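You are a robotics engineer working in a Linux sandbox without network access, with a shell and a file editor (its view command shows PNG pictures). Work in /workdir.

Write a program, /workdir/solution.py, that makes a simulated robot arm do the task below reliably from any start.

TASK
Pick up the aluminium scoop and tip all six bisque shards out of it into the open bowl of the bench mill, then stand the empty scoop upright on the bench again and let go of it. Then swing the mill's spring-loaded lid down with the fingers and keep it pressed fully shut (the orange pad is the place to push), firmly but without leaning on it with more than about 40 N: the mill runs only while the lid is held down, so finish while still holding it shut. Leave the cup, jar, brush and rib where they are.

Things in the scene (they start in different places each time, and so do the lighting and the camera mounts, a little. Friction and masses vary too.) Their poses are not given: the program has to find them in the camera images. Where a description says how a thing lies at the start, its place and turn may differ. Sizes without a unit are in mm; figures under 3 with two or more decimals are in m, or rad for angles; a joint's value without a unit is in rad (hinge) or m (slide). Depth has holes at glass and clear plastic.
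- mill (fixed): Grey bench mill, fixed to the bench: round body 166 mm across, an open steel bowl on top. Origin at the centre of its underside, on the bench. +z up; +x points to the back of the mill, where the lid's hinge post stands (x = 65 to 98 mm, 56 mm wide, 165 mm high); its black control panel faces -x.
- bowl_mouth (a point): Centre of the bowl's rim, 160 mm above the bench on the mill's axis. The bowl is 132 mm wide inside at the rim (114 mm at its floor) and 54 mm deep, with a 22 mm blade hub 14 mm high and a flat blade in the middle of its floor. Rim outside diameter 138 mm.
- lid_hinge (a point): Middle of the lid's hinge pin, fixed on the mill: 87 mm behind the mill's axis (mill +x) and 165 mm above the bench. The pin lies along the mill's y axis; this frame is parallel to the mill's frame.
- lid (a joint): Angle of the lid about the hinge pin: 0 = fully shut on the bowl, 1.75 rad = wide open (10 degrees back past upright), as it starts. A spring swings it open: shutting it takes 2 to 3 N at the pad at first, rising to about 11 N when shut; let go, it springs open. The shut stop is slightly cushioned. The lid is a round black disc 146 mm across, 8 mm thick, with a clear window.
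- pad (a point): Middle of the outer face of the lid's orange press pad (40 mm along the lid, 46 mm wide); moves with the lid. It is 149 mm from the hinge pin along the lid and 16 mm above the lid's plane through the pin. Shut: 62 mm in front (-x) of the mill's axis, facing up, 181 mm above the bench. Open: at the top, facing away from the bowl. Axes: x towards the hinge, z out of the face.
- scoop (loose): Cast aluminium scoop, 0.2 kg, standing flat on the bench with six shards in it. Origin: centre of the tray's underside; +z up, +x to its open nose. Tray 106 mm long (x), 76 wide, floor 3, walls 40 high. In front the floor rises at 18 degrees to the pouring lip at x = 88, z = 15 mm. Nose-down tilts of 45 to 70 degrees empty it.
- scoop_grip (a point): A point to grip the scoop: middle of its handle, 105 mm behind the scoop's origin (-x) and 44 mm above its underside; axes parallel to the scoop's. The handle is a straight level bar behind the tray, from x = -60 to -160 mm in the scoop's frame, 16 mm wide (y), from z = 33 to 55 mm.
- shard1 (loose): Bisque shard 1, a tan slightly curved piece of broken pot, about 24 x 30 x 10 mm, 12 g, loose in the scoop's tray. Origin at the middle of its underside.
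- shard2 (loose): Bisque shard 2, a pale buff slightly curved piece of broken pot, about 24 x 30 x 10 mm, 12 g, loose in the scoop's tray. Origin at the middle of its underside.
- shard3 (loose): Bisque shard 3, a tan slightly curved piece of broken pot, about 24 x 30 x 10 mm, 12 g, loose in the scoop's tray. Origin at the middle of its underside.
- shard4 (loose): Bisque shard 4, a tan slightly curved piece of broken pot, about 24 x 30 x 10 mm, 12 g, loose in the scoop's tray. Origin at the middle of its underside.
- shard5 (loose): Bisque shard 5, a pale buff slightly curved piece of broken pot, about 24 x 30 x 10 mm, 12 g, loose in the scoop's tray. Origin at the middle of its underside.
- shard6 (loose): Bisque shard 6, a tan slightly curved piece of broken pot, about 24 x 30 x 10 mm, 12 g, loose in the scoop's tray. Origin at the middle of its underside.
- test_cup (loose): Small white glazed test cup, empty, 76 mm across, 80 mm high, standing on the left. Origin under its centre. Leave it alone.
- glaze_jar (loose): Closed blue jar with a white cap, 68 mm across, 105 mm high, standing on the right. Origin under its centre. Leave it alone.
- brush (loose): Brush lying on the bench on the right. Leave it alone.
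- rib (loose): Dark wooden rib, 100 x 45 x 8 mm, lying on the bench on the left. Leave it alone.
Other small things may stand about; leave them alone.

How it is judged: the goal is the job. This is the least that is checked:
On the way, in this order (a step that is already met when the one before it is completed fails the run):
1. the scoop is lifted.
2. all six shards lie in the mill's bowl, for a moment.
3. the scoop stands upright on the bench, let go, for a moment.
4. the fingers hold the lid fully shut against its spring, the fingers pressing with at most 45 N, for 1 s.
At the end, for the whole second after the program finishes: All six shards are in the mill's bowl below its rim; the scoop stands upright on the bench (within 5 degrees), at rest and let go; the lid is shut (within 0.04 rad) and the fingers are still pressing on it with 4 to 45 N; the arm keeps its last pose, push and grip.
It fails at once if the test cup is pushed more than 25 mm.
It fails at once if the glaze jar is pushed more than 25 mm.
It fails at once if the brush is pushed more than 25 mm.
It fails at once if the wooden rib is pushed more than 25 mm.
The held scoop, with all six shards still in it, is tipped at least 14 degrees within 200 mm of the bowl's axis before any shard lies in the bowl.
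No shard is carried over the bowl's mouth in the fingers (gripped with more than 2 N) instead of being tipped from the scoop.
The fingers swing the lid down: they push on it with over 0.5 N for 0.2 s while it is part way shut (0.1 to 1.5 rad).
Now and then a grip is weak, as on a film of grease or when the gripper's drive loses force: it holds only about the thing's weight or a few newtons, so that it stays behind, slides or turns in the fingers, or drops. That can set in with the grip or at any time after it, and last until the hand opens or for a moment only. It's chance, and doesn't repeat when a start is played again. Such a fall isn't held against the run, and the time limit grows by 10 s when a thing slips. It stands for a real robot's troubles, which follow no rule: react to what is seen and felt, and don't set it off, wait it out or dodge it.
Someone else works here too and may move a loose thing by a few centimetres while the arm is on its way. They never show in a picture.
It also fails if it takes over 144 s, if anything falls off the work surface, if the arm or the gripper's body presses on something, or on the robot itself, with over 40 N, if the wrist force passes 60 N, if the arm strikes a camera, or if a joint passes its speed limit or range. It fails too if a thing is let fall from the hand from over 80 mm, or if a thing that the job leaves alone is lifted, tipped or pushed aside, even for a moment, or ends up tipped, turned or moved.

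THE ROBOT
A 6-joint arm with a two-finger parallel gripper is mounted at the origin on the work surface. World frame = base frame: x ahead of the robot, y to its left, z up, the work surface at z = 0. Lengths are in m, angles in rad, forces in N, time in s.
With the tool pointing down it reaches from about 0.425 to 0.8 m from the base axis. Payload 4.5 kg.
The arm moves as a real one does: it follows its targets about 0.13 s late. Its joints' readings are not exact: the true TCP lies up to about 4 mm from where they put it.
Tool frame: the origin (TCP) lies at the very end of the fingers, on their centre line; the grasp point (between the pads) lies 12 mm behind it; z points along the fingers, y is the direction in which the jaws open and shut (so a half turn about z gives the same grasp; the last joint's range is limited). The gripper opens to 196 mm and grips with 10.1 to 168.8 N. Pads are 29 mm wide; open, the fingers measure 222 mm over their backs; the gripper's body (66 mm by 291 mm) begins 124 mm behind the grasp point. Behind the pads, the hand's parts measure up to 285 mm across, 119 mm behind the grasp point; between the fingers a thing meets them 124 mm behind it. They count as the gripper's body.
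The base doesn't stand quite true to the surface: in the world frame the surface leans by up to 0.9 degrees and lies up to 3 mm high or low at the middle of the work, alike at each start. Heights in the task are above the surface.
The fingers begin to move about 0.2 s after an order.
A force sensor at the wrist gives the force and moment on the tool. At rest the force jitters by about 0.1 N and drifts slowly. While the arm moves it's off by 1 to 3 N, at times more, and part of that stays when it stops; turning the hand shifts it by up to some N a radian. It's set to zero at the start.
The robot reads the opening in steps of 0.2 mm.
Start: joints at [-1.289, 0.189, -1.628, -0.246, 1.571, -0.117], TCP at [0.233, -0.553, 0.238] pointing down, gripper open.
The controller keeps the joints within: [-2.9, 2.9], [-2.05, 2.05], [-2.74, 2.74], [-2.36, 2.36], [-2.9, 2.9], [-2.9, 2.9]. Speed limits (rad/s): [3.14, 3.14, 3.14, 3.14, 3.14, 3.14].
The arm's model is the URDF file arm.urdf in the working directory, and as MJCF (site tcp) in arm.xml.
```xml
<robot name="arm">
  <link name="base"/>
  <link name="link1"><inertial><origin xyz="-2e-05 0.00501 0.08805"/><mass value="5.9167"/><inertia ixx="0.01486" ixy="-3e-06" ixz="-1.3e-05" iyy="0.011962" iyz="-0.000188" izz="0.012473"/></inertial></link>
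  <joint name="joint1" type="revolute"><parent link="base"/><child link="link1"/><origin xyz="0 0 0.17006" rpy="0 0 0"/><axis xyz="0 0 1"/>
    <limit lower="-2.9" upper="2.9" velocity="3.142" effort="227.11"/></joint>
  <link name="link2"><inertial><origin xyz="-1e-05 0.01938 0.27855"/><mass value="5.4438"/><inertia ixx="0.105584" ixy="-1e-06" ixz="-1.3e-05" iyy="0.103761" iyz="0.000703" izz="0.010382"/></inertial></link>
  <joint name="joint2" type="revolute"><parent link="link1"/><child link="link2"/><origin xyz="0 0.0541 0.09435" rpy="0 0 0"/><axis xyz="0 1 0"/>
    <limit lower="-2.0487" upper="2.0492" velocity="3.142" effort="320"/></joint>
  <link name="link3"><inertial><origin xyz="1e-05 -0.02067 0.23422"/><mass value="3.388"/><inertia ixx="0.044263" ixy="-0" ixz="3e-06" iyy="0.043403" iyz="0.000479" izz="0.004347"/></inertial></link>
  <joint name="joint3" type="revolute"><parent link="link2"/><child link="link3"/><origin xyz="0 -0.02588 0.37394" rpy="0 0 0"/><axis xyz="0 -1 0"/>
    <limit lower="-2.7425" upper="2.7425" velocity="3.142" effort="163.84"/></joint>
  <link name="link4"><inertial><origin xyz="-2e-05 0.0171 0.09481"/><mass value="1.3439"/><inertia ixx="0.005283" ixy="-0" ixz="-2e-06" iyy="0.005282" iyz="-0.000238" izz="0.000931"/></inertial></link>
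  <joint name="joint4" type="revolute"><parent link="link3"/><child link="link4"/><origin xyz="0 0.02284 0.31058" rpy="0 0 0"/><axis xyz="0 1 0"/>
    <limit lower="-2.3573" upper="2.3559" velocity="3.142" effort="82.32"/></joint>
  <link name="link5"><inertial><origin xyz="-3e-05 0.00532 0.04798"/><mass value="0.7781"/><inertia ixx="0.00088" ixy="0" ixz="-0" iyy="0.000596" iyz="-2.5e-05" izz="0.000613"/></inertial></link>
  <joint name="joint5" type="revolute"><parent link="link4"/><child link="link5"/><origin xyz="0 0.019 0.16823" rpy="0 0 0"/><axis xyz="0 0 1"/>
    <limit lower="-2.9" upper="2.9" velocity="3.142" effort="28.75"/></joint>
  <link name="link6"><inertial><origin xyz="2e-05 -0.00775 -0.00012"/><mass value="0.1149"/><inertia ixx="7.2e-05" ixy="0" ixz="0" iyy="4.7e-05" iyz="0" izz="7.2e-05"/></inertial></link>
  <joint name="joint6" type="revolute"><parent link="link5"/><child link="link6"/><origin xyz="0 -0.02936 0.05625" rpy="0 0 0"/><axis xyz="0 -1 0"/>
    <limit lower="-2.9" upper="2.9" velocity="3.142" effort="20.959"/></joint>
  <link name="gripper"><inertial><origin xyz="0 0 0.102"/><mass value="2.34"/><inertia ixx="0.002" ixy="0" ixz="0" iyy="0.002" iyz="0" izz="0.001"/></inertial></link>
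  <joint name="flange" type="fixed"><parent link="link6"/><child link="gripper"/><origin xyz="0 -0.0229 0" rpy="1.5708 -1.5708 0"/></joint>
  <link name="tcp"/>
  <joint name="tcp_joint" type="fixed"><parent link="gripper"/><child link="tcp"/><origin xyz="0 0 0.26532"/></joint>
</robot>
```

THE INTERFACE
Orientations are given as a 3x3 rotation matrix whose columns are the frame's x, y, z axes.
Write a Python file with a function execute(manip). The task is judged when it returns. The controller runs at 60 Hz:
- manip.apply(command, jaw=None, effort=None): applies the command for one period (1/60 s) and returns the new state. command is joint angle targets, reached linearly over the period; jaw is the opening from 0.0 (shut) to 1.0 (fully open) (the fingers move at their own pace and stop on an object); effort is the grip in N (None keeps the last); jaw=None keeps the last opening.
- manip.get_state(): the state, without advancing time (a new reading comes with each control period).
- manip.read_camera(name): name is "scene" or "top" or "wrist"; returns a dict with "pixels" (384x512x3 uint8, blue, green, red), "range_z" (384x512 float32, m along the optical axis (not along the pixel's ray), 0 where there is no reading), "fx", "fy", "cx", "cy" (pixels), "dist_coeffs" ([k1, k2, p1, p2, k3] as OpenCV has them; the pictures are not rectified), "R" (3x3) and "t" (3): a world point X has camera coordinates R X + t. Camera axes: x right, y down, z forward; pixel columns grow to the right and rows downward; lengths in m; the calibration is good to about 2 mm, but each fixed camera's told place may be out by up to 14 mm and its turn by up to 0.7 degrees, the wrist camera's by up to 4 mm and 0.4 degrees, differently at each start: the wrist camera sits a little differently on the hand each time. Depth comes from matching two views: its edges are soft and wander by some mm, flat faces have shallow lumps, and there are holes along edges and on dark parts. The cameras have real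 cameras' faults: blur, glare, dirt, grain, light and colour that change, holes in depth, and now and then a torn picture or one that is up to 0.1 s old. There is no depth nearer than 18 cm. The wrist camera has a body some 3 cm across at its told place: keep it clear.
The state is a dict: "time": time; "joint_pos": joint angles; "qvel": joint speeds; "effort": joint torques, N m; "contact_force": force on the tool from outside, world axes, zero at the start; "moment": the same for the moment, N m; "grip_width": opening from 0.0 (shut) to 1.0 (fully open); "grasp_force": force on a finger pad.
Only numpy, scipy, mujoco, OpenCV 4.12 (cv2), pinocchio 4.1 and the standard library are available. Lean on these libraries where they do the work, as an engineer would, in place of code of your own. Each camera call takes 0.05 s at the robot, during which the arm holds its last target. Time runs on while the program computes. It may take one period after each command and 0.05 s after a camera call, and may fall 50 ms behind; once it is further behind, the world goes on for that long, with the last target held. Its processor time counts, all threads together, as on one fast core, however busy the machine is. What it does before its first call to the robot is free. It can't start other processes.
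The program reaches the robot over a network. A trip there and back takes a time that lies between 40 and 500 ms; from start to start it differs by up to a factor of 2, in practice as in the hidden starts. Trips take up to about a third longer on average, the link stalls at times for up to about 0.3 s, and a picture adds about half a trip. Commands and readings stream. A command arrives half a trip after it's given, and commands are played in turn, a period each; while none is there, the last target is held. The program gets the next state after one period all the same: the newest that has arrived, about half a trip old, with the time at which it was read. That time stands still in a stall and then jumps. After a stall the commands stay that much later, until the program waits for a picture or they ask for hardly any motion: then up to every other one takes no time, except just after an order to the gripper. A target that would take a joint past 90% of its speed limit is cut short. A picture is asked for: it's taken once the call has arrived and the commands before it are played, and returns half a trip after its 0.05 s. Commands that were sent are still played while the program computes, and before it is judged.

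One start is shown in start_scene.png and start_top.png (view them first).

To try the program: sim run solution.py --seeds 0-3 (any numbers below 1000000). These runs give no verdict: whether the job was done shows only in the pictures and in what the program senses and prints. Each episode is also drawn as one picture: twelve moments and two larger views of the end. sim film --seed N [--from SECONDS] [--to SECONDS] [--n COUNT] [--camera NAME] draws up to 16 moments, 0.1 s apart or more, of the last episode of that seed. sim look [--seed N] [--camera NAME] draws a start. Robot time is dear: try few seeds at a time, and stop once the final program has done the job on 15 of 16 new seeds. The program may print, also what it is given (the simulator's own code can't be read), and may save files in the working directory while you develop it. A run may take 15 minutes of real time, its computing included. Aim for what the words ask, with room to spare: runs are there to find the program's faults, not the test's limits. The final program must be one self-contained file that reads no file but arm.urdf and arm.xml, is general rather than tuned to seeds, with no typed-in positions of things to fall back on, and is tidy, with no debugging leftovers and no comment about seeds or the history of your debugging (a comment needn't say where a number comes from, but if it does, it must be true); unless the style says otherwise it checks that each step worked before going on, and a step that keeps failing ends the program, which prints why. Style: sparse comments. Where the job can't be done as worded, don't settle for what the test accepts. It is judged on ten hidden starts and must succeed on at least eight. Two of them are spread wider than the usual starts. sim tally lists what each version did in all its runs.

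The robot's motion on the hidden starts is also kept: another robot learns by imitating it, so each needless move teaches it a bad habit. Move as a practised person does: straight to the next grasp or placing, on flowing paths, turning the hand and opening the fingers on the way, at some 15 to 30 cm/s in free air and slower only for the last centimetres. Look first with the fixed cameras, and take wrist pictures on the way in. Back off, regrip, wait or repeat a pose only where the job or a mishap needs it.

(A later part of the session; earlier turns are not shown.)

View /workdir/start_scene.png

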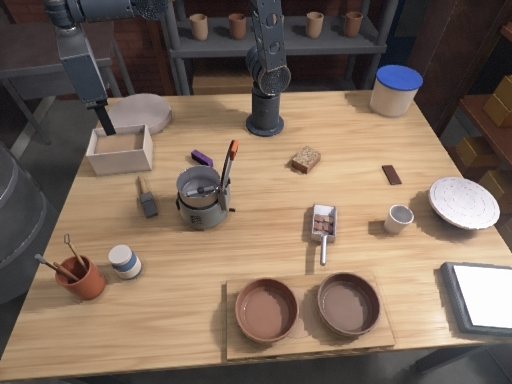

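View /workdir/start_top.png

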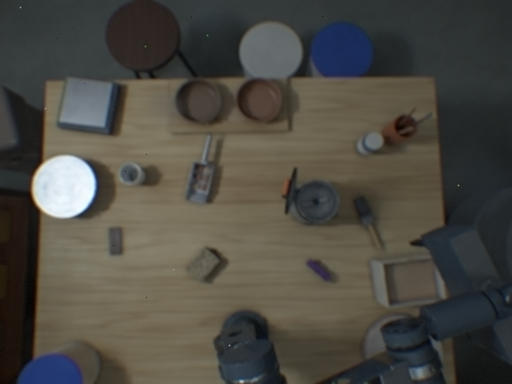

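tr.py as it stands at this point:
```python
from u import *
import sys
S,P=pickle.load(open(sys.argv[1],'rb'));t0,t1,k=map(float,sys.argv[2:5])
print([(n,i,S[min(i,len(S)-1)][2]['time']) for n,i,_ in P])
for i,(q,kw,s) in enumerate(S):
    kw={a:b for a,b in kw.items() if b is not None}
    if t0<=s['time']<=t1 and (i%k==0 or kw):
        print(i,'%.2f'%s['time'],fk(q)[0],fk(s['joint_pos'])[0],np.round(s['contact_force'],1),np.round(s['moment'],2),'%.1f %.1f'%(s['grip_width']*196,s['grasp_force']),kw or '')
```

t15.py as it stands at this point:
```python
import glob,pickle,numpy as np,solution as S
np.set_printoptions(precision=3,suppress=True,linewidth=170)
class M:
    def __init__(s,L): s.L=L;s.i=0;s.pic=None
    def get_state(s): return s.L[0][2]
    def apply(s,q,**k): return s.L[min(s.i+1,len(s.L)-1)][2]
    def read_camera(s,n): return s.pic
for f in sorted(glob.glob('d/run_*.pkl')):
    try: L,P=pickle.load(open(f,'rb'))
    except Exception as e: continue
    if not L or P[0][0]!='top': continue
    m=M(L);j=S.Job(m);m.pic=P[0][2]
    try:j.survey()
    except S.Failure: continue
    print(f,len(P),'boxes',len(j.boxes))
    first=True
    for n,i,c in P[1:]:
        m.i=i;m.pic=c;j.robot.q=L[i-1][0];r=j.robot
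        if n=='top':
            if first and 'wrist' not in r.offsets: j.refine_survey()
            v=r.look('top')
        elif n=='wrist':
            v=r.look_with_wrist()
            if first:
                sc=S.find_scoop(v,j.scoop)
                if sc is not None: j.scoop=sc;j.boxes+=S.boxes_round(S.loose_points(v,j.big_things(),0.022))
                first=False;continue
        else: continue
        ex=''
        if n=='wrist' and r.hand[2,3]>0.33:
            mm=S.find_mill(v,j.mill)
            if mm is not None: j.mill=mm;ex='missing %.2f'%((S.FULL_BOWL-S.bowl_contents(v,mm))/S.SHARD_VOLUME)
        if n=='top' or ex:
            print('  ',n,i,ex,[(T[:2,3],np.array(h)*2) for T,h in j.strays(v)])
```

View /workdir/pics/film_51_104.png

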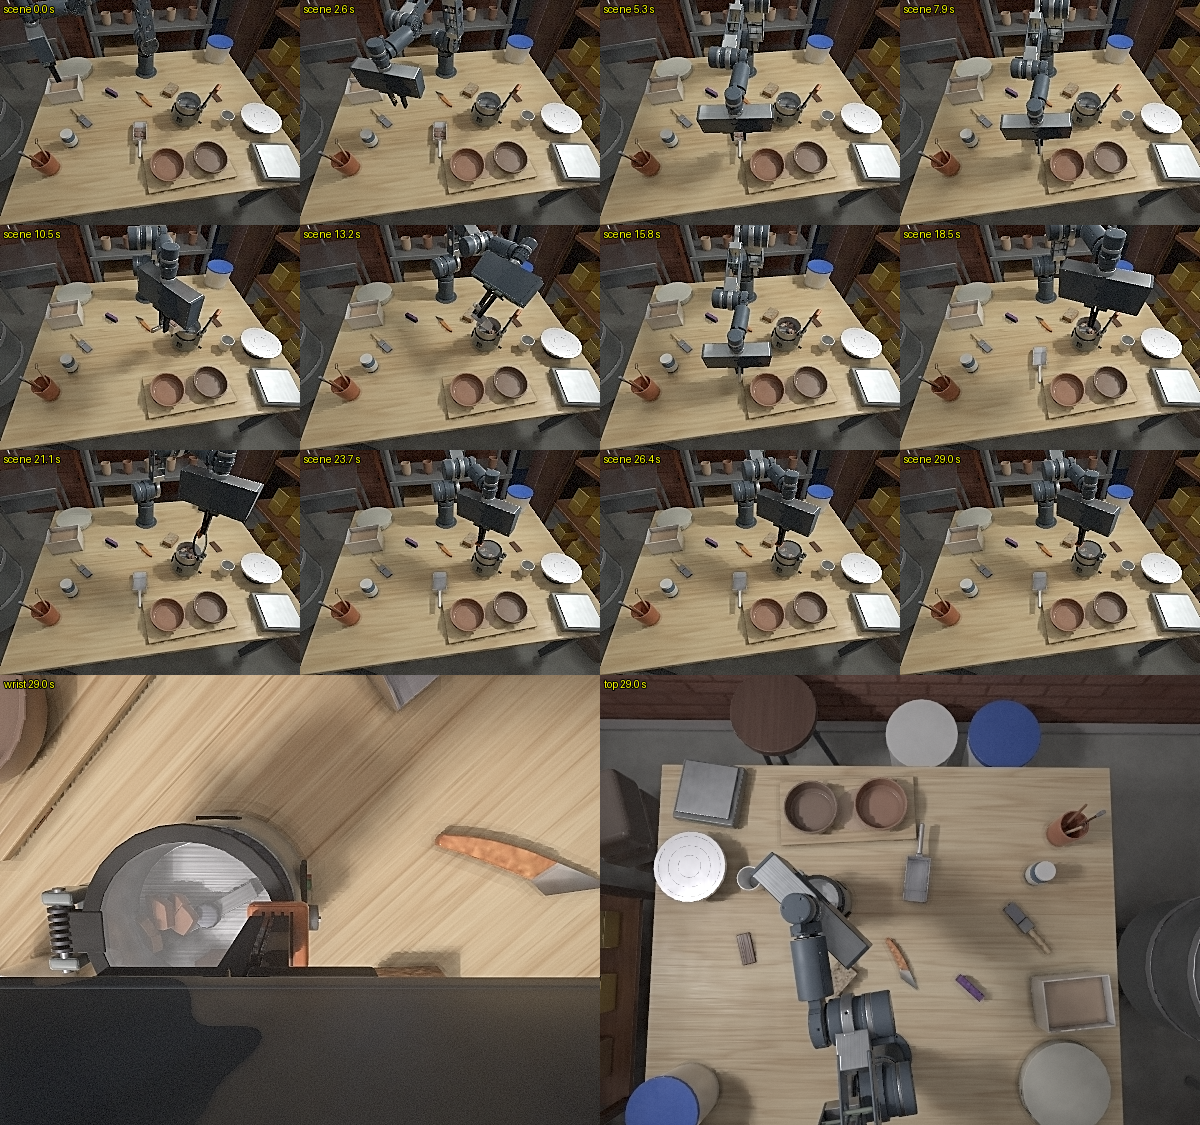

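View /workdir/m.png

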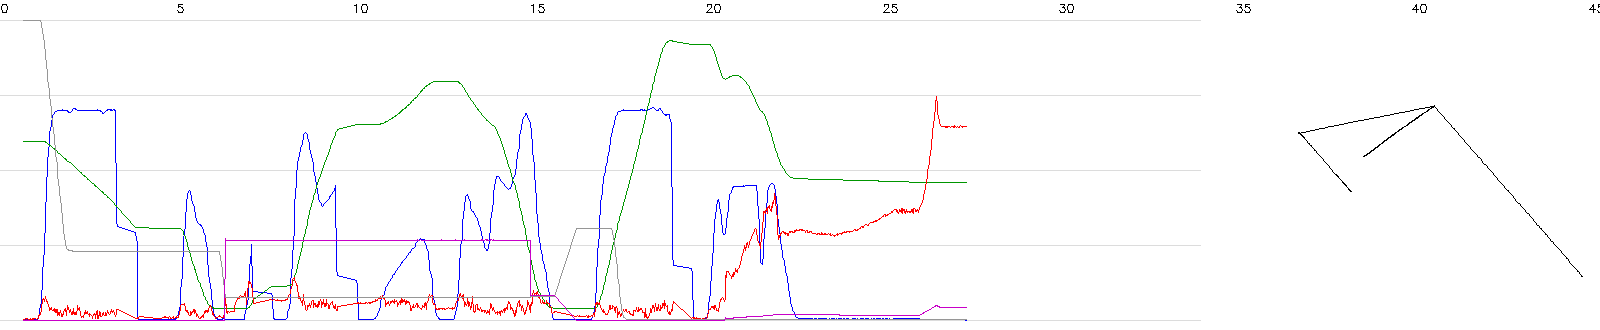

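```bash
cd /workdir && awk 'length>116' solution.py; sim run solution.py --seeds 108-111
```

```text
seed 108: ran (29.5 s, 0.36 s of it while the program computed)
  peaks (forces smoothed over 0.04 s; joint_speed as a share of its limit): {'wrist_N': 27.53, 'joint_speed': 0.46}
  printed:
    Done: the lid is held shut with 28 N.
seed 109: ran (41.08 s, 0.47 s of it while the program computed)
  peaks (forces smoothed over 0.04 s; joint_speed as a share of its limit): {'wrist_N': 19.76, 'joint_speed': 0.38}
  printed:
    Recovering: the scoop has shifted in the fingers
    Done: the lid is held shut with 20 N.
seed 110: ran (43.63 s, 1.24 s of it while the program computed)
  peaks (forces smoothed over 0.04 s; joint_speed as a share of its limit): {'wrist_N': 27.49, 'joint_speed': 0.37}
  printed:
    Recovering: the scoop has shifted in the fingers
    Done: the lid is held shut with 25 N.
seed 111: ran (28.21 s, 0.32 s of it while the program computed)
  peaks (forces smoothed over 0.04 s; joint_speed as a share of its limit): {'wrist_N': 30.52, 'joint_speed': 0.43}
  printed:
    Done: the lid is held shut with 29 N.
seed 108 drawn, picture: /workdir/pics/film_55_108.png
seed 109 drawn, picture: /workdir/pics/film_55_109.png
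seed 110 drawn, picture: /workdir/pics/film_55_110.png
seed 111 drawn, picture: /workdir/pics/film_55_111.png
4 run
```

```bash
cd /workdir && sim film --seed 109 --from 6 --to 13 --n 16 --camera wrist; sim film --seed 110 --from 6 --to 14 --n 16 --camera wrist
```

View /workdir/pics/film_55_109.png

View /workdir/pics/film_55_110.png

```text
picture: /workdir/pics/part_4_109.png
picture: /workdir/pics/part_5_110.png
```

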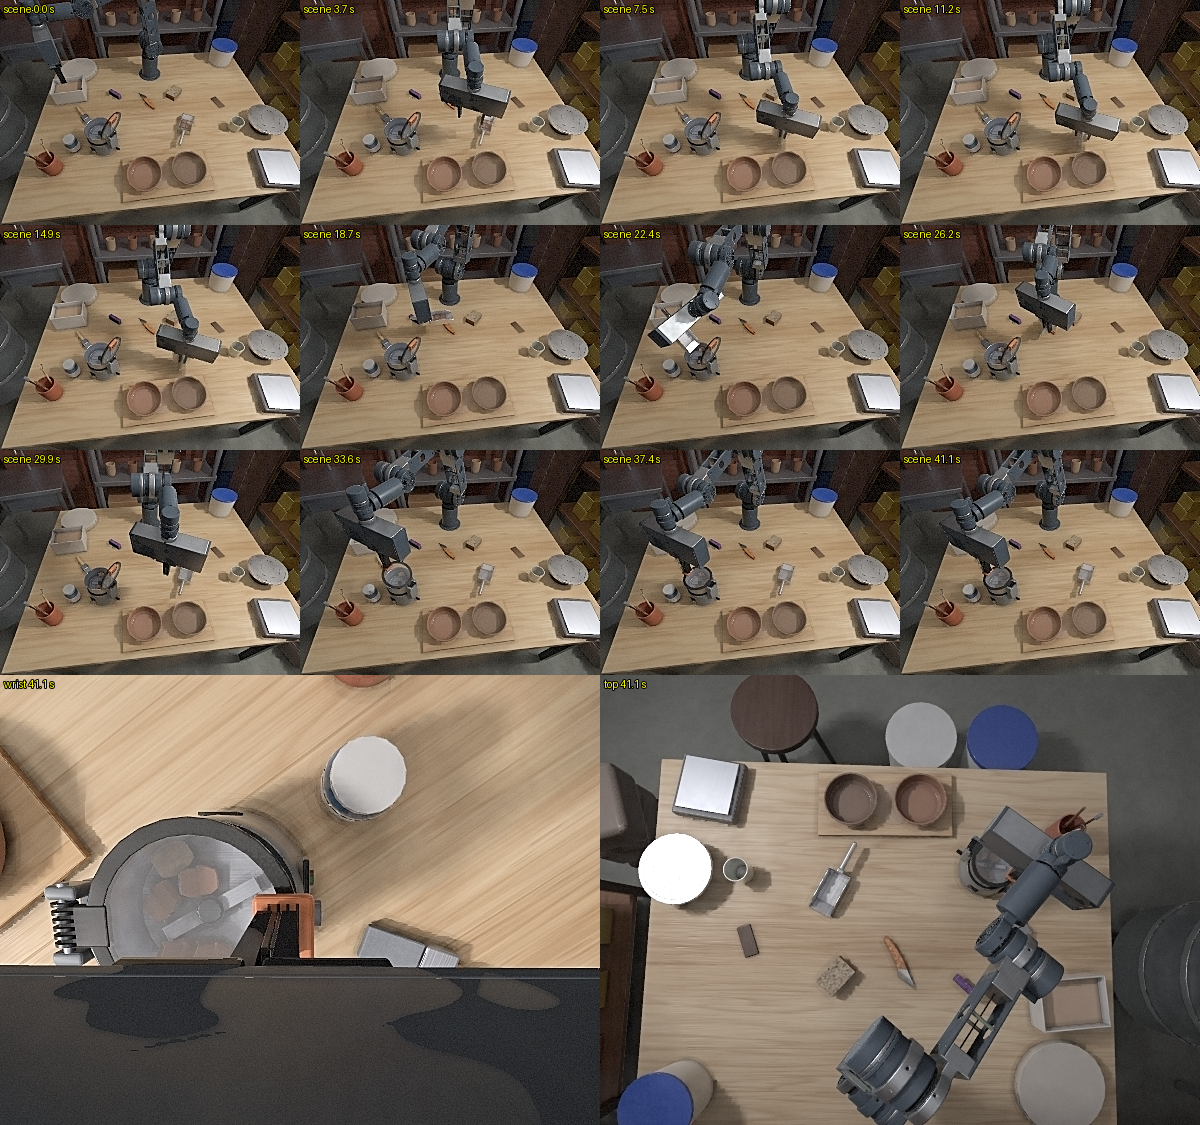

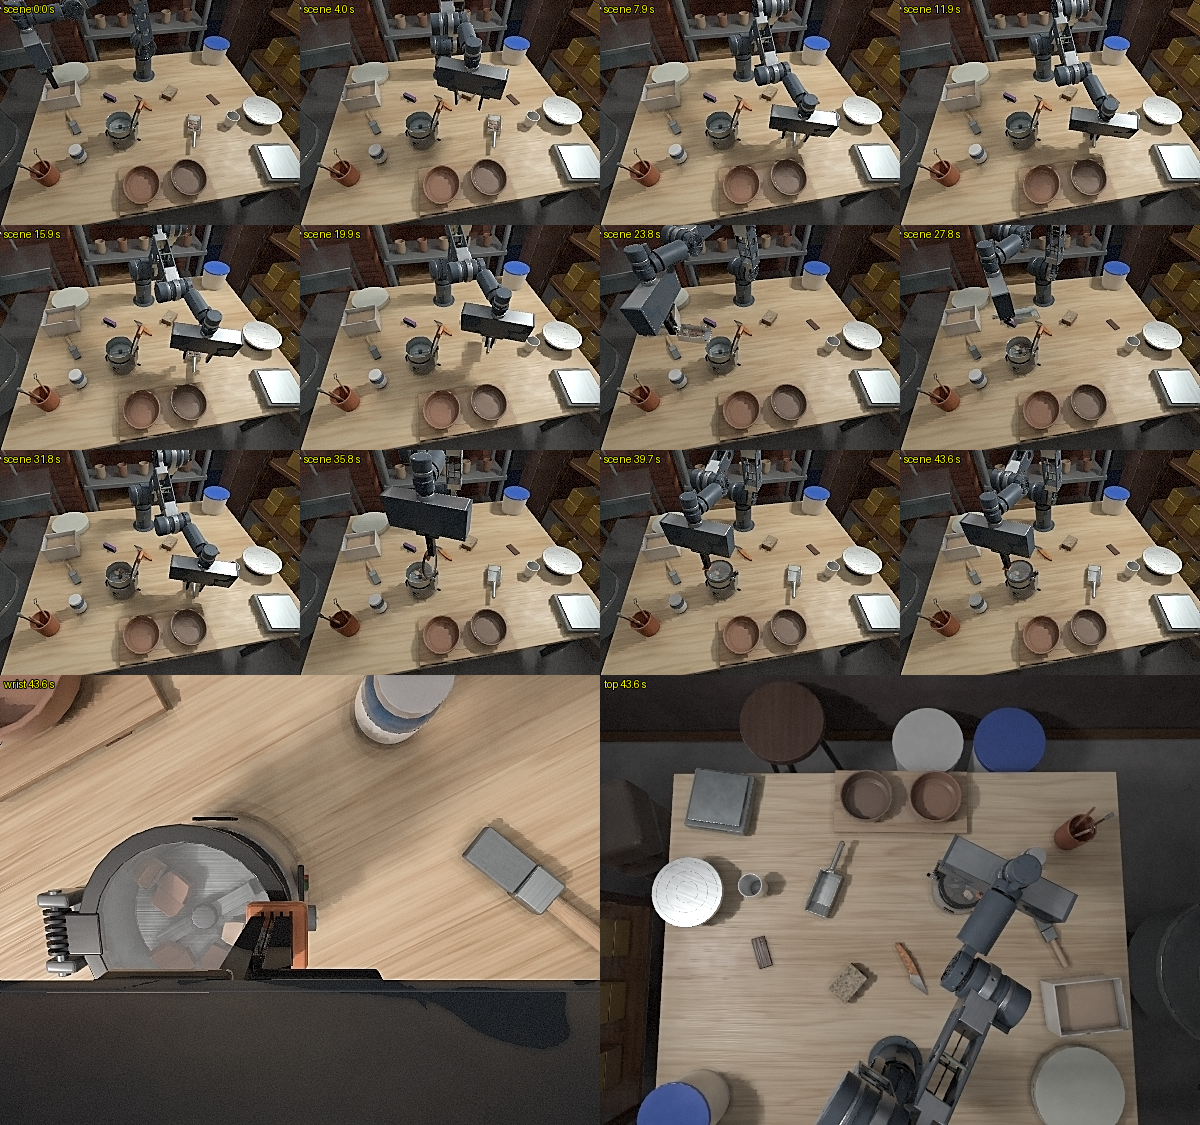

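View /workdir/pics/part_4_109.png

View /workdir/pics/part_5_110.png

```bash
cd /workdir && grep -h -B3 -A3 "^ *hold" out_e.txt | head -40; python3 tr.py d/run_1799224542125779973.pkl 6.5 10.5 5 | cut -c1-170
```

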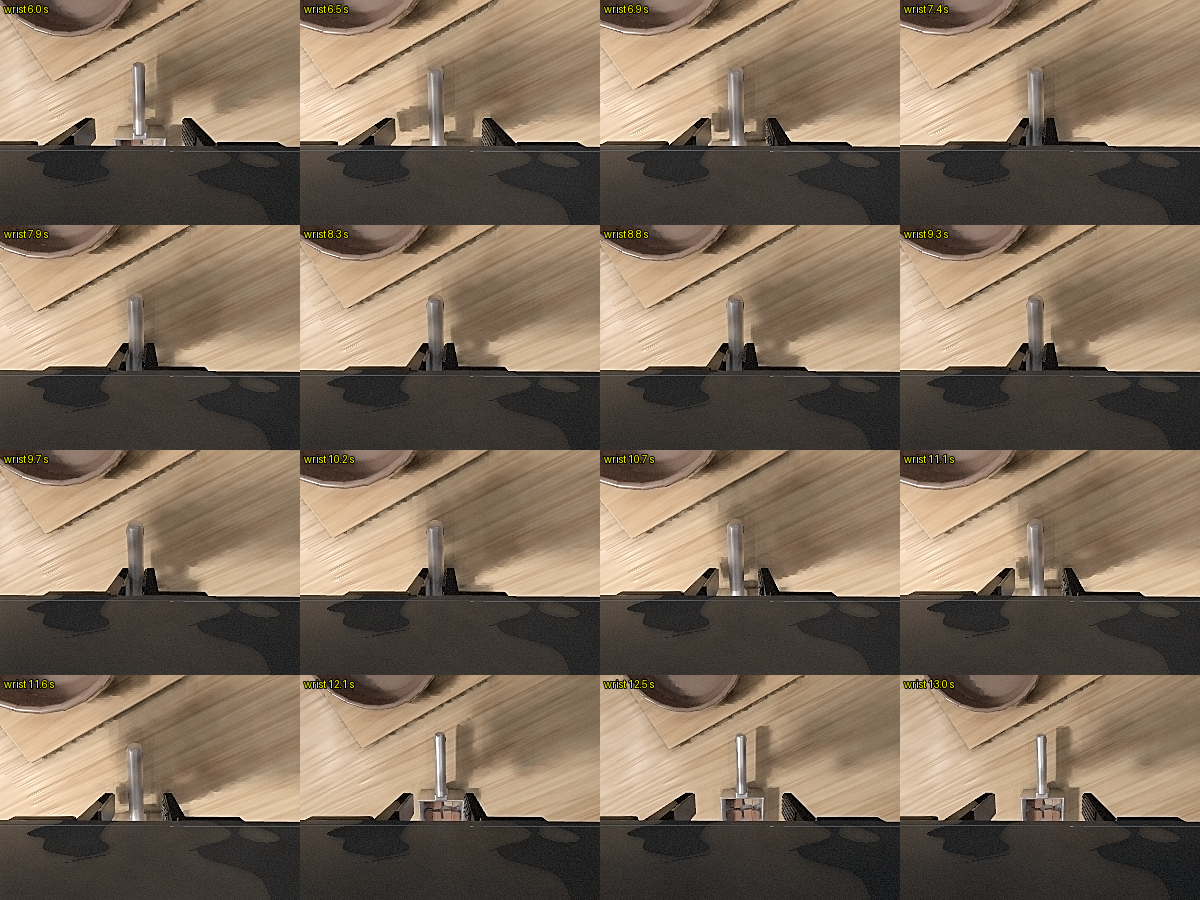

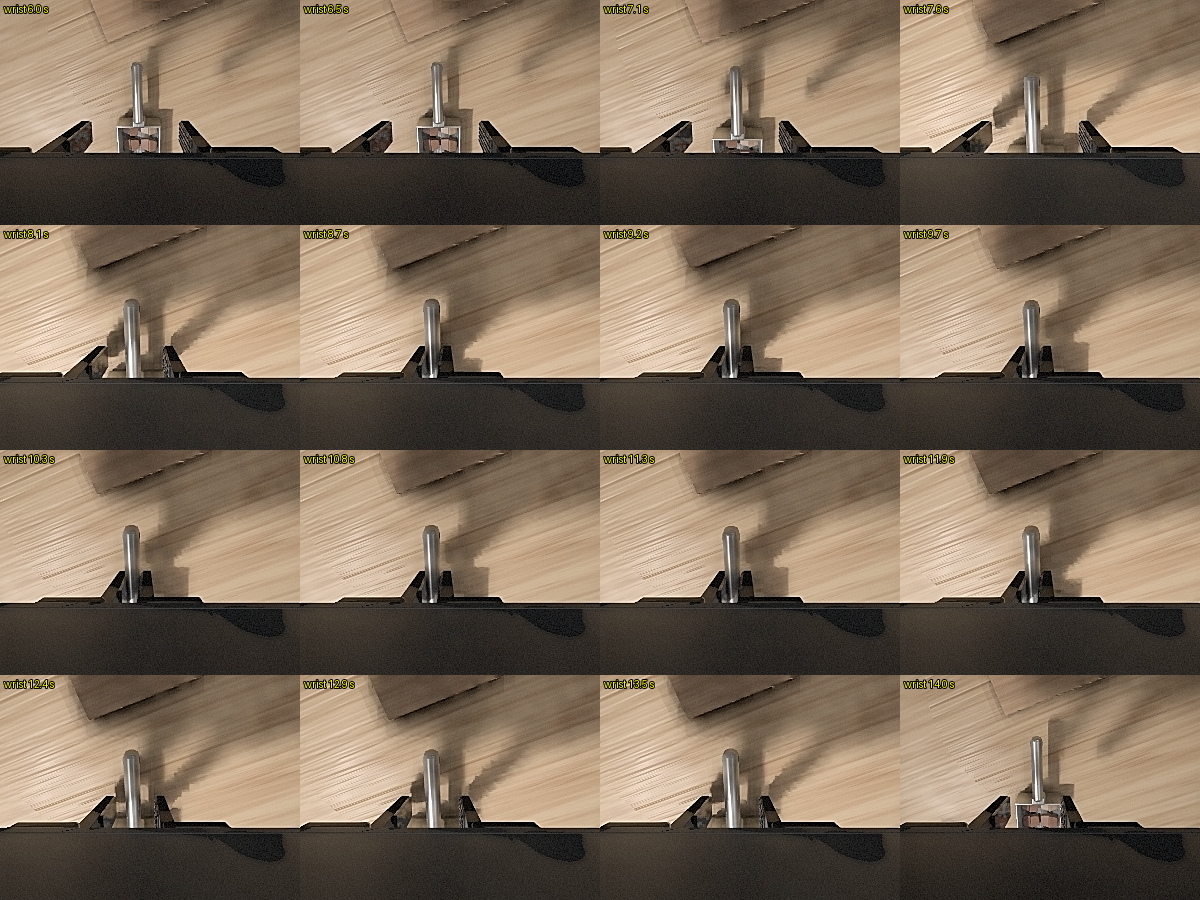

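```text
    heading 59.73511255575857 3.62609306559222
    width 0.014989760814249364 8.5917
    held 0 2311 2392 2562 [-0.0755 -0.0001  0.0266] 0.00037209090424808114
    hold 0.0003720899107410747 0.0019927230584024652 79.96764355761115 10.1167
    held 0 2240 2302 2346 [-0.076  -0.      0.0242] 0.15127220369140906
    hold 0.0012722036559979887 0.0025237033575044817 79.96862455678638 14.8833
    INJECT 20.3833 0.1995686735197707
    Recovering: the scoop slipped or was knocked on the way down
    Recovering: the scoop has left the fingers
[('top', 0, 0.725), ('top', 147, 3.9833), ('wrist', 154, 4.9417), ('wrist', 341, 8.9333), ('wrist', 349, 9.9), ('wrist', 436, 12.2083), ('wrist', 624, 16.1333), ('wrist',
245 6.51 [ 0.6934 -0.2476  0.0349] [ 0.6935 -0.2477  0.0472] [-1.6 -0.4 -1. ] [-0.02  0.01  0.  ] 110.0 0.0 
250 6.62 [ 0.6934 -0.2476  0.0349] [ 0.6931 -0.2475  0.0384] [-0.9  0.2 -1.3] [0.02 0.03 0.01] 110.0 0.0 
255 6.71 [ 0.6934 -0.2476  0.0349] [ 0.6933 -0.2476  0.0357] [-0.6  0.2 -0.6] [-0.    0.01  0.01] 110.0 0.0 
260 6.78 [ 0.6934 -0.2476  0.0349] [ 0.6935 -0.2477  0.0354] [-0.9  0.2 -0.2] [-0.01  0.03  0.01] 110.0 0.0 
265 6.85 [ 0.6934 -0.2476  0.0349] [ 0.6936 -0.2477  0.0354] [-0.6  0.1  0. ] [0.   0.03 0.01] 110.0 0.0 
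270 6.95 [ 0.6934 -0.2476  0.0349] [ 0.6936 -0.2477  0.0353] [-0.9  0.2  0.1] [0.   0.03 0.01] 99.4 0.0 
275 7.03 [ 0.6934 -0.2476  0.0349] [ 0.6936 -0.2477  0.0352] [-0.7 -0.  -0.2] [ 0.    0.03 -0.  ] 82.4 0.0 
280 7.12 [ 0.6934 -0.2476  0.0349] [ 0.6935 -0.2477  0.0351] [-0.9  0.1 -0.1] [-0.    0.02  0.  ] 62.4 0.0 
285 7.18 [ 0.6934 -0.2476  0.0349] [ 0.6935 -0.2477  0.0351] [-1.   0.3 -0. ] [0.01 0.02 0.  ] 49.6 0.0 
290 7.28 [ 0.6934 -0.2476  0.0349] [ 0.6934 -0.2477  0.035 ] [-0.8  0.2 -0.2] [-0.01  0.03  0.01] 29.1 0.0 
295 7.38 [ 0.6934 -0.2476  0.0349] [ 0.6935 -0.2476  0.035 ] [-0.8  1.1  0.4] [ 0.2   0.11 -0.02] 15.7 79.9 
300 7.44 [ 0.6934 -0.2476  0.035 ] [ 0.6934 -0.2476  0.035 ] [-1.1  0.6  0.3] [ 0.17  0.07 -0.04] 15.7 79.9 
305 7.53 [ 0.6934 -0.2477  0.0362] [ 0.6935 -0.2476  0.035 ] [-0.9  0.6  0.5] [ 0.19  0.06 -0.03] 15.7 79.9 
310 7.62 [ 0.6934 -0.2477  0.041 ] [ 0.6935 -0.2476  0.035 ] [-0.9  0.6  0.4] [ 0.18  0.06 -0.04] 15.7 79.9 
315 7.69 [ 0.6935 -0.2477  0.0502] [ 0.6934 -0.2476  0.0349] [-0.7  0.7  0.5] [ 0.18  0.05 -0.03] 15.7 79.9 
320 7.78 [ 0.6934 -0.2477  0.0592] [ 0.6934 -0.2476  0.0349] [-0.8  0.6  0.3] [ 0.18  0.06 -0.02] 15.7 79.9 
325 7.88 [ 0.6934 -0.2476  0.0638] [ 0.6935 -0.2476  0.035 ] [-0.9  0.6  0.4] [ 0.18  0.06 -0.02] 15.7 79.9 
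330 7.94 [ 0.6934 -0.2476  0.0648] [ 0.6935 -0.2476  0.035 ] [-0.9  0.6  0.5] [ 0.19  0.07 -0.04] 15.7 79.9 
335 8.03 [ 0.6934 -0.2476  0.0649] [ 0.6935 -0.2476  0.035 ] [-1.   0.5  0.5] [ 0.18  0.06 -0.03] 15.7 79.9 
340 8.12 [ 0.6934 -0.2476  0.0649] [ 0.6932 -0.2475  0.035 ] [ 0.3 -0.4 -1. ] [-0.08 -0.32  0.01] 15.7 79.9 
345 9.00 [ 0.6934 -0.2476  0.0649] [ 0.6933 -0.2476  0.0647] [-0.8 -0.1 -3.1] [-0.11 -0.32  0.  ] 15.7 79.9 
350 9.92 [ 0.6934 -0.2476  0.0649] [ 0.6934 -0.2476  0.0649] [-0.8 -0.1 -3.1] [-0.09 -0.31 -0.  ] 15.7 79.9 {'jaw': 0.3061224489795918}
355 10.00 [ 0.6934 -0.2476  0.0649] [ 0.6934 -0.2476  0.0649] [-0.7 -0.2 -3.1] [-0.1  -0.33 -0.  ] 15.7 79.9 
360 10.08 [ 0.6934 -0.2476  0.0649] [ 0.6934 -0.2476  0.0649] [-0.8 -0.  -3.1] [-0.1  -0.33  0.  ] 15.7 79.9 
365 10.17 [ 0.6934 -0.2476  0.0649] [ 0.6934 -0.2476  0.0649] [-0.9 -0.1 -3. ] [-0.11 -0.34 -0.  ] 15.7 79.9 
370 10.25 [ 0.6934 -0.2476  0.0649] [ 0.6934 -0.2476  0.0649] [-0.9 -0.1 -3. ] [-0.1  -0.33  0.  ] 15.7 79.9 
375 10.32 [ 0.6934 -0.2476  0.0649] [ 0.6934 -0.2476  0.0649] [-0.9 -0.1 -3. ] [-0.1  -0.33  0.01] 15.7 79.9 
380 10.41 [ 0.6934 -0.2476  0.0656] [ 0.6934 -0.2476  0.0649] [-0.9 -0.1 -3.1] [-0.1  -0.34  0.02] 15.7 79.9 
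385 10.49 [ 0.6933 -0.2476  0.0701] [ 0.6934 -0.2476  0.0649] [-0.9 -0.2 -3.2] [-0.1  -0.35  0.01] 15.7 79.9
```

```bash
cd /workdir && python3 tr.py d/run_1799224426398466116.pkl 7.5 20 6 | cut -c1-170 | head -120; cat > t21.py <<'E'
import sys,glob,pickle,numpy as np,cv2,solution as S
exec(open('t15.py').read().split('for f in')[0])
for f in sorted(glob.glob('d/run_*.pkl'))[-18:]:
    L,P=pickle.load(open(f,'rb'));m=M(L);r=S.Robot(m);out=[]
    for n,i,c in P:
        if n!='wrist' or i>=len(L)-1: continue
        m.i=i;m.pic=c;r.q=L[i-1][0];v=r.look_with_wrist()
        if 0.012<r.opening<0.02 and r.hand[2,3]<.4:
            p=S.to_local(r.hand,v.points);p=p[(abs(p[:,1])<.004)&(p[:,0]>.02)&(p[:,0]<.066)&(p[:,2]<0)&(p[:,2]>-.09)]
            if len(p)>30:
                a,b=np.polyfit(p[:,0],p[:,2],1);out.append('z%.2f slope %.1f z0 %.1f w%.1f F%.0f'%(r.hand[2,3],np.degrees(np.arctan(a)),b*1e3,r.opening*1e3,r.state['grasp_force']))
    print(f[-14:],out[:5])
E
python3 t21.py
```

```text
[('top', 0, 0.5667), ('top', 198, 4.4583), ('wrist', 205, 5.1083), ('wrist', 370, 8.7083), ('wrist', 378, 9.3833), ('wrist', 450, 11.125), ('wrist', 518, 12.7917), ('wris
330 7.52 [0.6171 0.0771 0.0148] [0.6172 0.0771 0.0147] [-0.6 -0.7  2.1] [-0.44  0.18  0.04] 15.0 80.1 
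336 7.62 [0.6171 0.0771 0.0173] [0.6172 0.0771 0.0147] [-0.2 -0.9  1. ] [-0.53 -0.04  0.04] 15.0 41.8 
342 7.71 [0.6172 0.0771 0.026 ] [0.6172 0.0771 0.0147] [-0.1 -0.8  0.9] [-0.52 -0.08  0.01] 15.0 39.4 
348 7.81 [0.6172 0.0771 0.0374] [0.6172 0.0771 0.0147] [-0.  -0.7  1. ] [-0.51 -0.06  0.01] 15.0 39.4 
354 7.92 [0.6171 0.0771 0.0435] [0.6172 0.0771 0.0147] [ 0.1 -0.7  0.8] [-0.5  -0.07  0.02] 15.0 39.4 
360 8.01 [0.6171 0.0771 0.0446] [0.6164 0.0771 0.0149] [ 0.9 -0.1 -2.6] [-0.47 -0.41 -0.08] 15.0 39.4 
366 8.11 [0.6171 0.0771 0.0447] [0.6154 0.0772 0.0197] [-0.1  0.1 -3.8] [-0.42 -0.22  0.01] 15.0 39.5 
372 8.74 [0.6171 0.0771 0.0447] [0.6169 0.0771 0.0444] [ 0.4 -0.1 -2.7] [-0.55 -0.39 -0.02] 15.0 80.8 
378 9.38 [0.6171 0.0771 0.0447] [0.6171 0.0771 0.0446] [ 0.2 -0.  -2.4] [-0.56 -0.4  -0.02] 15.0 80.8 {'jaw': 0.09183673469387754, 'effort': 10.1}
384 9.49 [0.6171 0.0771 0.0445] [0.6171 0.0771 0.0446] [ 0.3 -0.1 -2.4] [-0.55 -0.39 -0.02] 15.0 80.8 
390 9.57 [0.617  0.0772 0.0427] [0.6171 0.0771 0.0446] [ 0.3 -0.  -2.5] [-0.57 -0.4  -0.  ] 15.0 80.8 
396 9.68 [0.6168 0.0775 0.0372] [0.6171 0.0771 0.0446] [ 0.3 -0.2 -2.5] [-0.57 -0.39 -0.02] 15.0 80.8 
402 9.78 [0.6165 0.0779 0.0293] [0.6171 0.0771 0.0446] [ 0.2 -0.  -2. ] [-0.48 -0.37 -0.03] 15.7 13.4 
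408 9.87 [0.6163 0.0783 0.0218] [0.6171 0.0771 0.0447] [ 0.2  0.1 -2.4] [-0.55 -0.39 -0.01] 15.7 14.0 
414 9.98 [0.6161 0.0785 0.0175] [0.6179 0.0774 0.0448] [0.5 0.5 1.7] [-0.15 -0.22 -0.04] 17.6 0.0 {'jaw': 0.0, 'effort': 80.0}
420 10.08 [0.616  0.0786 0.0164] [0.6183 0.0775 0.0415] [ 1.4 -2.6  4.5] [-0.81 -0.49  0.01] 18.1 1.3 
425 10.18 [0.616  0.0786 0.0163] [0.6179 0.0776 0.0352] [ 1.2 -1.5  3. ] [-0.7  -0.58 -0.03] 18.1 1.0 {'jaw': 0.3061224489795918}
426 10.19 [0.616  0.0786 0.0163] [0.6177 0.0777 0.0338] [ 1.6 -1.4  2.4] [-0.67 -0.58 -0.06] 18.1 1.0 
432 10.28 [0.616  0.0786 0.0163] [0.6168 0.078  0.0261] [ 1.4 -2.1  0.8] [-0.7  -0.66 -0.08] 18.1 0.9 
438 10.38 [0.616  0.0786 0.0163] [0.6161 0.0783 0.0199] [ 1.6 -1.6  0.6] [-0.72 -0.71 -0.06] 18.1 0.9 
444 10.48 [0.616  0.0786 0.0163] [0.6159 0.0784 0.0171] [ 1.6 -1.3  1.1] [-0.72 -0.66 -0.06] 18.1 0.9 
450 11.12 [0.616  0.0786 0.0163] [0.6158 0.0788 0.0162] [ 0.2 -0.2  0.2] [-0.51 -0.36 -0.01] 60.0 0.0 
456 11.22 [0.616  0.0786 0.017 ] [0.6159 0.0789 0.0162] [ 0.2 -0.1  0.2] [-0.51 -0.37 -0.  ] 60.0 0.0 
462 11.32 [0.6161 0.0786 0.0224] [0.6159 0.0788 0.0162] [ 0.3 -0.2  0.2] [-0.51 -0.36 -0.02] 60.0 0.0 
468 11.42 [0.6163 0.0786 0.0366] [0.6159 0.0789 0.0162] [ 0.3 -0.1  0.3] [-0.51 -0.37 -0.02] 60.0 0.0 
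474 11.52 [0.6163 0.0786 0.0558] [0.6159 0.0788 0.0162] [ 0.1 -0.1  0.2] [-0.51 -0.37 -0.01] 60.0 0.0 
480 11.60 [0.6165 0.0785 0.0777] [0.6159 0.0788 0.0162] [ 0.1 -0.1  0.4] [-0.51 -0.38 -0.01] 60.0 0.0 {'jaw': 0.5612244897959183, 'effort': 25.0}
486 11.72 [0.6167 0.0783 0.1026] [0.615  0.0789 0.0189] [-0.3 -0.6 -1.9] [-0.57 -0.37 -0.  ] 60.0 0.0 
492 11.82 [0.6169 0.0779 0.1221] [0.6154 0.0788 0.0291] [-0.3 -0.5 -1.3] [-0.57 -0.39 -0.  ] 60.0 0.0 
498 11.92 [0.6173 0.0776 0.1266] [0.6159 0.0788 0.0455] [ 0.4 -0.8 -0.5] [-0.54 -0.37 -0.01] 60.0 0.0 
504 12.02 [0.6174 0.0775 0.1249] [0.6164 0.0787 0.0658] [ 0.2 -0.6 -0.6] [-0.56 -0.4  -0.01] 60.0 0.0 
510 12.12 [0.6174 0.0775 0.1244] [0.6169 0.0781 0.0892] [ 1.7 -0.9  0.2] [-0.6  -0.4  -0.02] 60.0 0.0 
516 12.20 [0.6174 0.0775 0.1244] [0.6176 0.0776 0.1083] [ 0.9 -0.9  2.9] [-0.45 -0.32 -0.01] 67.5 0.0 
518 12.79 [0.6174 0.0775 0.1244] [0.6173 0.0775 0.1241] [-0.  -0.3  0.1] [-0.35 -0.24 -0.  ] 110.0 0.0 {'jaw': 0.5612244897959183}
522 12.85 [0.6174 0.0775 0.1242] [0.6173 0.0774 0.1242] [ 0.  -0.2  0.1] [-0.34 -0.24 -0.  ] 110.0 0.0 
528 12.96 [0.6173 0.0775 0.121 ] [0.6173 0.0775 0.1243] [ 0.1 -0.3  0. ] [-0.34 -0.24 -0.02] 110.0 0.0 
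534 13.06 [0.6172 0.0776 0.1097] [0.6173 0.0775 0.1244] [ 0.2 -0.3  0.1] [-0.37 -0.23 -0.01] 110.0 0.0 
540 13.16 [0.6169 0.0777 0.092 ] [0.6173 0.0775 0.1244] [ 0.1 -0.2  0. ] [-0.35 -0.23 -0.01] 110.0 0.0 
546 13.26 [0.6165 0.0778 0.0748] [0.6174 0.0775 0.1244] [-0.  -0.2 -0. ] [-0.35 -0.23  0.  ] 110.0 0.0 
552 13.36 [0.6163 0.0778 0.0606] [0.6179 0.0775 0.1234] [ 0.2 -0.1  1.8] [-0.34 -0.23 -0.  ] 110.0 0.0 
558 13.46 [0.6163 0.0778 0.0478] [0.6181 0.0775 0.1157] [0.3 0.1 2. ] [-0.33 -0.22 -0.01] 110.0 0.0 
564 13.57 [0.6163 0.0778 0.0353] [0.6176 0.0776 0.1   ] [-0.4 -0.2  1.8] [-0.33 -0.23 -0.01] 110.0 0.0 
570 13.66 [0.6162 0.0778 0.0238] [0.6169 0.0777 0.0842] [ 0.  -0.5 -0.5] [-0.36 -0.22 -0.  ] 110.0 0.0 
576 13.75 [0.6162 0.0778 0.0167] [0.6164 0.0777 0.0698] [ 0.7 -0.7 -0.2] [-0.36 -0.25 -0.02] 110.0 0.0 
582 13.86 [0.6161 0.0778 0.0148] [0.6163 0.0778 0.055 ] [-0.  -0.4  0.1] [-0.36 -0.25 -0.01] 110.0 0.0 
587 13.94 [0.6161 0.0778 0.0147] [0.6164 0.0778 0.0445] [ 0.3 -0.4 -0. ] [-0.36 -0.24 -0.01] 110.0 0.0 {'jaw': 0.0, 'effort': 80.0}
588 13.97 [0.6161 0.0778 0.0147] [0.6164 0.0778 0.0413] [ 0.4 -0.3  0.4] [-0.35 -0.24 -0.01] 110.0 0.0 
594 14.30 [0.6161 0.0778 0.0147] [0.616  0.0778 0.0156] [ 0.4 -0.2 -0.6] [-0.38 -0.25 -0.03] 110.0 0.0 
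600 14.39 [0.6161 0.0778 0.0147] [0.6163 0.0778 0.0152] [ 0.2 -0.3 -0.3] [-0.37 -0.24 -0.  ] 110.0 0.0 
606 14.50 [0.6161 0.0778 0.0147] [0.6164 0.0778 0.0151] [ 0.1 -0.3 -0.1] [-0.37 -0.25 -0.01] 105.1 0.0 
612 14.59 [0.6161 0.0778 0.0147] [0.6163 0.0778 0.015 ] [ 0.1 -0.2 -0.1] [-0.36 -0.23  0.  ] 87.7 0.0 
618 14.70 [0.6161 0.0778 0.0147] [0.6162 0.0778 0.0148] [ 0.1 -0.3 -0.3] [-0.37 -0.22 -0.01] 64.1 0.0 
624 14.78 [0.6161 0.0778 0.0147] [0.6162 0.0778 0.0148] [ 0.1 -0.4  0. ] [-0.35 -0.22 -0.01] 45.9 0.0 
630 14.90 [0.6161 0.0778 0.0147] [0.6162 0.0778 0.0147] [ 0.  -0.4 -0.1] [-0.36 -0.22 -0.01] 20.1 0.0 
636 14.99 [0.6161 0.0778 0.0147] [0.6162 0.0777 0.0147] [-1.1 -0.3  2.8] [-0.34  0.3   0.04] 15.0 80.0 
642 15.09 [0.6161 0.0778 0.0152] [0.6162 0.0777 0.0147] [-1.1 -0.3  2.8] [-0.36  0.29  0.03] 15.0 80.0 
648 15.20 [0.6162 0.0778 0.0194] [0.6162 0.0777 0.0147] [-1.  -0.3  2.8] [-0.36  0.29  0.04] 15.0 80.0 
654 15.29 [0.6163 0.0778 0.0299] [0.6162 0.0777 0.0147] [-1.2 -0.4  2.9] [-0.36  0.29  0.04] 15.0 80.0 
660 15.38 [0.6162 0.0778 0.0402] [0.6162 0.0777 0.0147] [-1.1 -0.4  2.8] [-0.36  0.29  0.05] 15.0 80.0 
666 15.48 [0.6161 0.0778 0.0442] [0.6162 0.0777 0.0147] [-0.5 -0.3  3. ] [-0.36  0.16  0.02] 15.0 80.0 
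672 15.59 [0.6161 0.0778 0.0447] [0.6147 0.0777 0.0155] [-0.6 -0.3 -5. ] [-0.64 -0.35 -0.  ] 15.0 80.0 
678 15.70 [0.6161 0.0778 0.0447] [0.6146 0.0777 0.0238] [-0.  -0.6 -4.5] [-0.63 -0.39  0.01] 15.0 80.0 
684 16.32 [0.6161 0.0778 0.0448] [0.616  0.0776 0.0444] [ 0.1 -0.4 -2.7] [-0.6  -0.4  -0.03] 15.0 80.0 
690 16.43 [0.6155 0.0773 0.0476] [0.6161 0.0777 0.0445] [ 0.3 -0.5 -2.7] [-0.6  -0.4  -0.01] 15.0 80.0 
696 16.52 [0.612  0.0748 0.0593] [0.6161 0.0777 0.0446] [ 0.2 -0.4 -2.6] [-0.6  -0.41 -0.01] 15.0 80.0 
702 16.62 [0.6031 0.0686 0.0784] [0.6161 0.0778 0.0446] [ 0.3 -0.3 -2.6] [-0.59 -0.39 -0.  ] 15.0 80.0 
708 16.73 [0.5899 0.0597 0.0976] [0.6161 0.0778 0.0448] [ 0.4 -0.4 -2.9] [-0.62 -0.41 -0.02] 15.0 80.0 
714 16.82 [0.5746 0.0496 0.1148] [0.6153 0.0778 0.0464] [ 0.3 -0.  -4.1] [-0.55 -0.47 -0.03] 15.0 80.0 
720 16.92 [0.5581 0.0389 0.1306] [0.613  0.0766 0.0535] [ 0.9  0.3 -5.8] [-0.54 -0.53 -0.03] 15.0 80.0 
726 17.02 [0.5408 0.0278 0.1452] [0.6076 0.072  0.0708] [ 1.6  1.  -1.8] [-0.52 -0.58 -0.06] 15.0 80.0 
732 17.13 [0.5228 0.0165 0.1587] [0.5963 0.0644 0.0906] [ 1.3 -0.  -2.1] [-0.51 -0.49 -0.04] 15.0 80.0 
738 17.23 [0.5041 0.0051 0.1712] [0.5837 0.0557 0.1072] [ 1.3 -0.3 -2.2] [-0.55 -0.44 -0.04] 15.0 80.0 
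744 17.33 [ 0.4846 -0.0064  0.1824] [0.5667 0.0443 0.1252] [ 0.7 -0.2 -0.9] [-0.55 -0.43 -0.02] 15.0 80.0 
750 17.43 [ 0.4643 -0.0178  0.192 ] [0.5512 0.0343 0.1391] [ 0.3 -0.2 -1.8] [-0.57 -0.38 -0.01] 15.0 80.0 
756 17.52 [ 0.4433 -0.0293  0.1998] [0.5336 0.023  0.1532] [ 0.4 -0.6 -1.3] [-0.57 -0.39 -0.02] 15.0 80.0 
762 17.62 [ 0.4219 -0.0412  0.2055] [0.5152 0.0116 0.1663] [ 0.1 -0.7 -2.1] [-0.58 -0.39 -0.03] 15.0 80.0 
768 17.73 [ 0.4005 -0.054   0.209 ] [ 0.4944 -0.0008  0.179 ] [ 1.   0.2 -2.8] [-0.57 -0.39 -0.04] 15.0 80.0 
774 17.82 [ 0.3803 -0.0685  0.2108] [ 0.4779 -0.0104  0.1878] [-0.2  0.  -2.7] [-0.57 -0.37 -0.  ] 15.0 80.0 
780 17.93 [ 0.3629 -0.0859  0.2115] [ 0.4556 -0.0229  0.1974] [ 0.9 -0.9 -2.4] [-0.56 -0.35 -0.  ] 15.0 80.0 
786 18.03 [ 0.3505 -0.1067  0.2121] [ 0.4325 -0.0357  0.2046] [ 0.7  0.7 -0.6] [-0.53 -0.32 -0.  ] 15.0 80.0 
792 18.13 [ 0.3446 -0.1302  0.2128] [ 0.4112 -0.0482  0.2091] [ 0.1 -0.1 -1.8] [-0.5  -0.25  0.  ] 15.0 80.0 
798 18.23 [ 0.3452 -0.1547  0.2136] [ 0.3922 -0.0608  0.2115] [-0.8  0.4 -2.1] [-0.46 -0.2  -0.01] 15.0 80.0 
804 18.33 [ 0.351  -0.1788  0.2144] [ 0.3721 -0.0783  0.2128] [-1.6  1.3 -2.2] [-0.39 -0.09  0.  ] 15.0 80.0 
810 18.43 [ 0.36   -0.2022  0.2156] [ 0.3578 -0.0976  0.2134] [-0.2  0.4 -2. ] [-0.42 -0.05  0.  ] 15.0 80.0 
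816 18.52 [ 0.3708 -0.2249  0.2173] [ 0.3493 -0.1175  0.2135] [-0.7 -0.4 -3.7] [-0.4   0.11  0.01] 15.0 80.0 
822 18.63 [ 0.3825 -0.2471  0.2195] [ 0.3464 -0.1429  0.2144] [-2.   0.1 -3.1] [-0.41  0.12  0.01] 15.0 80.0 
828 18.73 [ 0.3945 -0.269   0.2225] [ 0.349  -0.1649  0.2151] [-1.  -0.5 -2.5] [-0.4   0.09 -0.01] 15.0 80.0 
834 18.82 [ 0.4065 -0.2909  0.2261] [ 0.3561 -0.1885  0.2163] [-0.3  0.2 -2.1] [-0.35  0.04 -0.01] 15.0 80.0 
840 18.93 [ 0.4181 -0.3129  0.2303] [ 0.3657 -0.2115  0.2178] [-0.2  0.5 -2.9] [-0.33  0.03 -0.02] 15.0 80.0 
846 19.02 [ 0.4288 -0.3352  0.2351] [ 0.3758 -0.2321  0.2196] [-0.1  0.8 -2.9] [-0.3   0.02 -0.01] 15.0 80.0 
852 19.12 [ 0.4381 -0.3579  0.2406] [ 0.3885 -0.256   0.2224] [ 0.4 -0.1 -3.4] [-0.27  0.03 -0.03] 15.0 80.0 
858 19.23 [ 0.445  -0.3812  0.2467] [ 0.4005 -0.278   0.2257] [ 0.8 -0.3 -2.8] [-0.24  0.01 -0.01] 15.0 80.0 
864 19.33 [ 0.4479 -0.4038  0.2531] [ 0.4135 -0.3021  0.2303] [ 0.4 -0.4 -2.8] [-0.22 -0.01 -0.02] 15.0 80.0 
870 19.42 [ 0.4474 -0.4195  0.2579] [ 0.4229 -0.3206  0.2342] [ 0.5 -0.6 -2.1] [-0.2   0.01 -0.01] 15.0 80.0 
876 19.53 [ 0.4467 -0.4247  0.2596] [ 0.4347 -0.3468  0.2401] [ 1.2 -0.  -3.4] [-0.18 -0.04 -0.03] 15.0 80.0 
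882 19.62 [ 0.4465 -0.4252  0.2598] [ 0.442  -0.3679  0.2454] [ 1.4  1.4 -3.3] [-0.15 -0.07 -0.01] 15.0 80.0 
888 19.73 [ 0.4465 -0.4252  0.2598] [ 0.4472 -0.3926  0.2522] [ 1.5 -0.8 -2. ] [-0.3  -0.1  -0.03] 15.0 80.0 
2045642176.pkl ['z0.04 slope 0.2 z0 -39.3 w15.0 F80', 'z0.08 slope 0.2 z0 -38.9 w15.0 F80', 'z0.11 slope 0.1 z0 -38.7 w15.0 F80', 'z0.15 slope 0.1 z0 -39.1 w15.0 F80', 'z0.15 slope 0.3 z0 -39.7 w15.0 F80']
2047919113.pkl ['z0.04 slope 0.6 z0 -39.1 w14.8 F84', 'z0.08 slope 0.0 z0 -38.7 w14.8 F84', 'z0.11 slope 0.4 z0 -38.9 w14.8 F84', 'z0.14 slope 0.4 z0 -39.0 w14.8 F84', 'z0.14 slope 0.5 z0 -39.7 w14.8 F84']
0869087800.pkl ['z0.05 slope 0.3 z0 -39.9 w15.0 F80', 'z0.26 slope 0.2 z0 -42.6 w15.0 F80']
1164694205.pkl ['z0.04 slope -8.5 z0 -39.0 w14.8 F81', 'z0.26 slope -8.5 z0 -40.0 w14.8 F81']
3594496502.pkl ['z0.05 slope -8.4 z0 -9.5 w16.1 F0', 'z0.05 slope -8.1 z0 -9.7 w16.1 F0', 'z0.05 slope -8.3 z0 -39.4 w15.2 F80', 'z0.26 slope -8.4 z0 -41.0 w15.2 F80']
2767799392.pkl ['z0.05 slope -8.2 z0 -39.2 w15.0 F81', 'z0.26 slope -16.1 z0 -19.3 w15.7 F80', 'z0.26 slope -15.8 z0 -19.1 w15.7 F80', 'z0.05 slope -8.3 z0 -39.2 w15.0 F80', 'z0.26 slope -8.3 z0 -40.0 w15.0 F80']
4057329233.pkl ['z0.04 slope -8.3 z0 -39.6 w15.0 F82', 'z0.04 slope -8.5 z0 -39.8 w15.0 F80', 'z0.26 slope -8.3 z0 -40.6 w15.0 F80']
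3420088386.pkl ['z0.05 slope -8.4 z0 -38.8 w15.0 F82', 'z0.26 slope -16.2 z0 -40.4 w15.2 F80', 'z0.26 slope -17.0 z0 -39.3 w15.2 F80', 'z0.05 slope -8.7 z0 -38.8 w15.0 F80', 'z0.26 slope -8.5 z0 -40.3 w15.0 F80']
6398466116.pkl ['z0.04 slope -13.2 z0 -40.0 w15.0 F81', 'z0.04 slope -13.3 z0 -40.4 w15.0 F81', 'z0.04 slope -8.4 z0 -39.4 w15.0 F80', 'z0.26 slope -8.4 z0 -40.8 w15.0 F80']
6404871419.pkl ['z0.04 slope -8.4 z0 -39.1 w15.0 F80']
2125779973.pkl ['z0.05 slope -8.1 z0 -39.4 w15.0 F82', 'z0.26 slope -8.0 z0 -40.1 w15.0 F81']
2125784109.pkl ['z0.05 slope -8.6 z0 -40.5 w15.0 F80', 'z0.26 slope -8.6 z0 -43.2 w15.0 F80']
1392329695.pkl ['z0.07 slope 13.0 z0 -21.4 w15.7 F80', 'z0.28 slope 47.2 z0 -65.5 w15.9 F10', 'z0.28 slope 26.8 z0 -50.9 w15.9 F10', 'z0.04 slope -8.2 z0 -39.6 w15.0 F81', 'z0.26 slope -8.3 z0 -40.9 w15.0 F81']
3092426974.pkl ['z0.05 slope -8.7 z0 -40.0 w15.0 F81', 'z0.26 slope -8.8 z0 -40.8 w15.0 F81', 'z0.32 slope -9.1 z0 -41.0 w15.0 F80']
6162232431.pkl ['z0.05 slope -8.7 z0 -38.8 w15.0 F81', 'z0.26 slope -8.7 z0 -40.3 w15.0 F81']
6497248345.pkl []
6502671677.pkl ['z0.04 slope -8.1 z0 -39.6 w15.0 F80', 'z0.26 slope -8.2 z0 -40.4 w15.0 F80']
4505348156.pkl ['z0.05 slope -8.1 z0 -39.7 w15.0 F80', 'z0.26 slope -8.1 z0 -40.9 w15.0 F80']
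```

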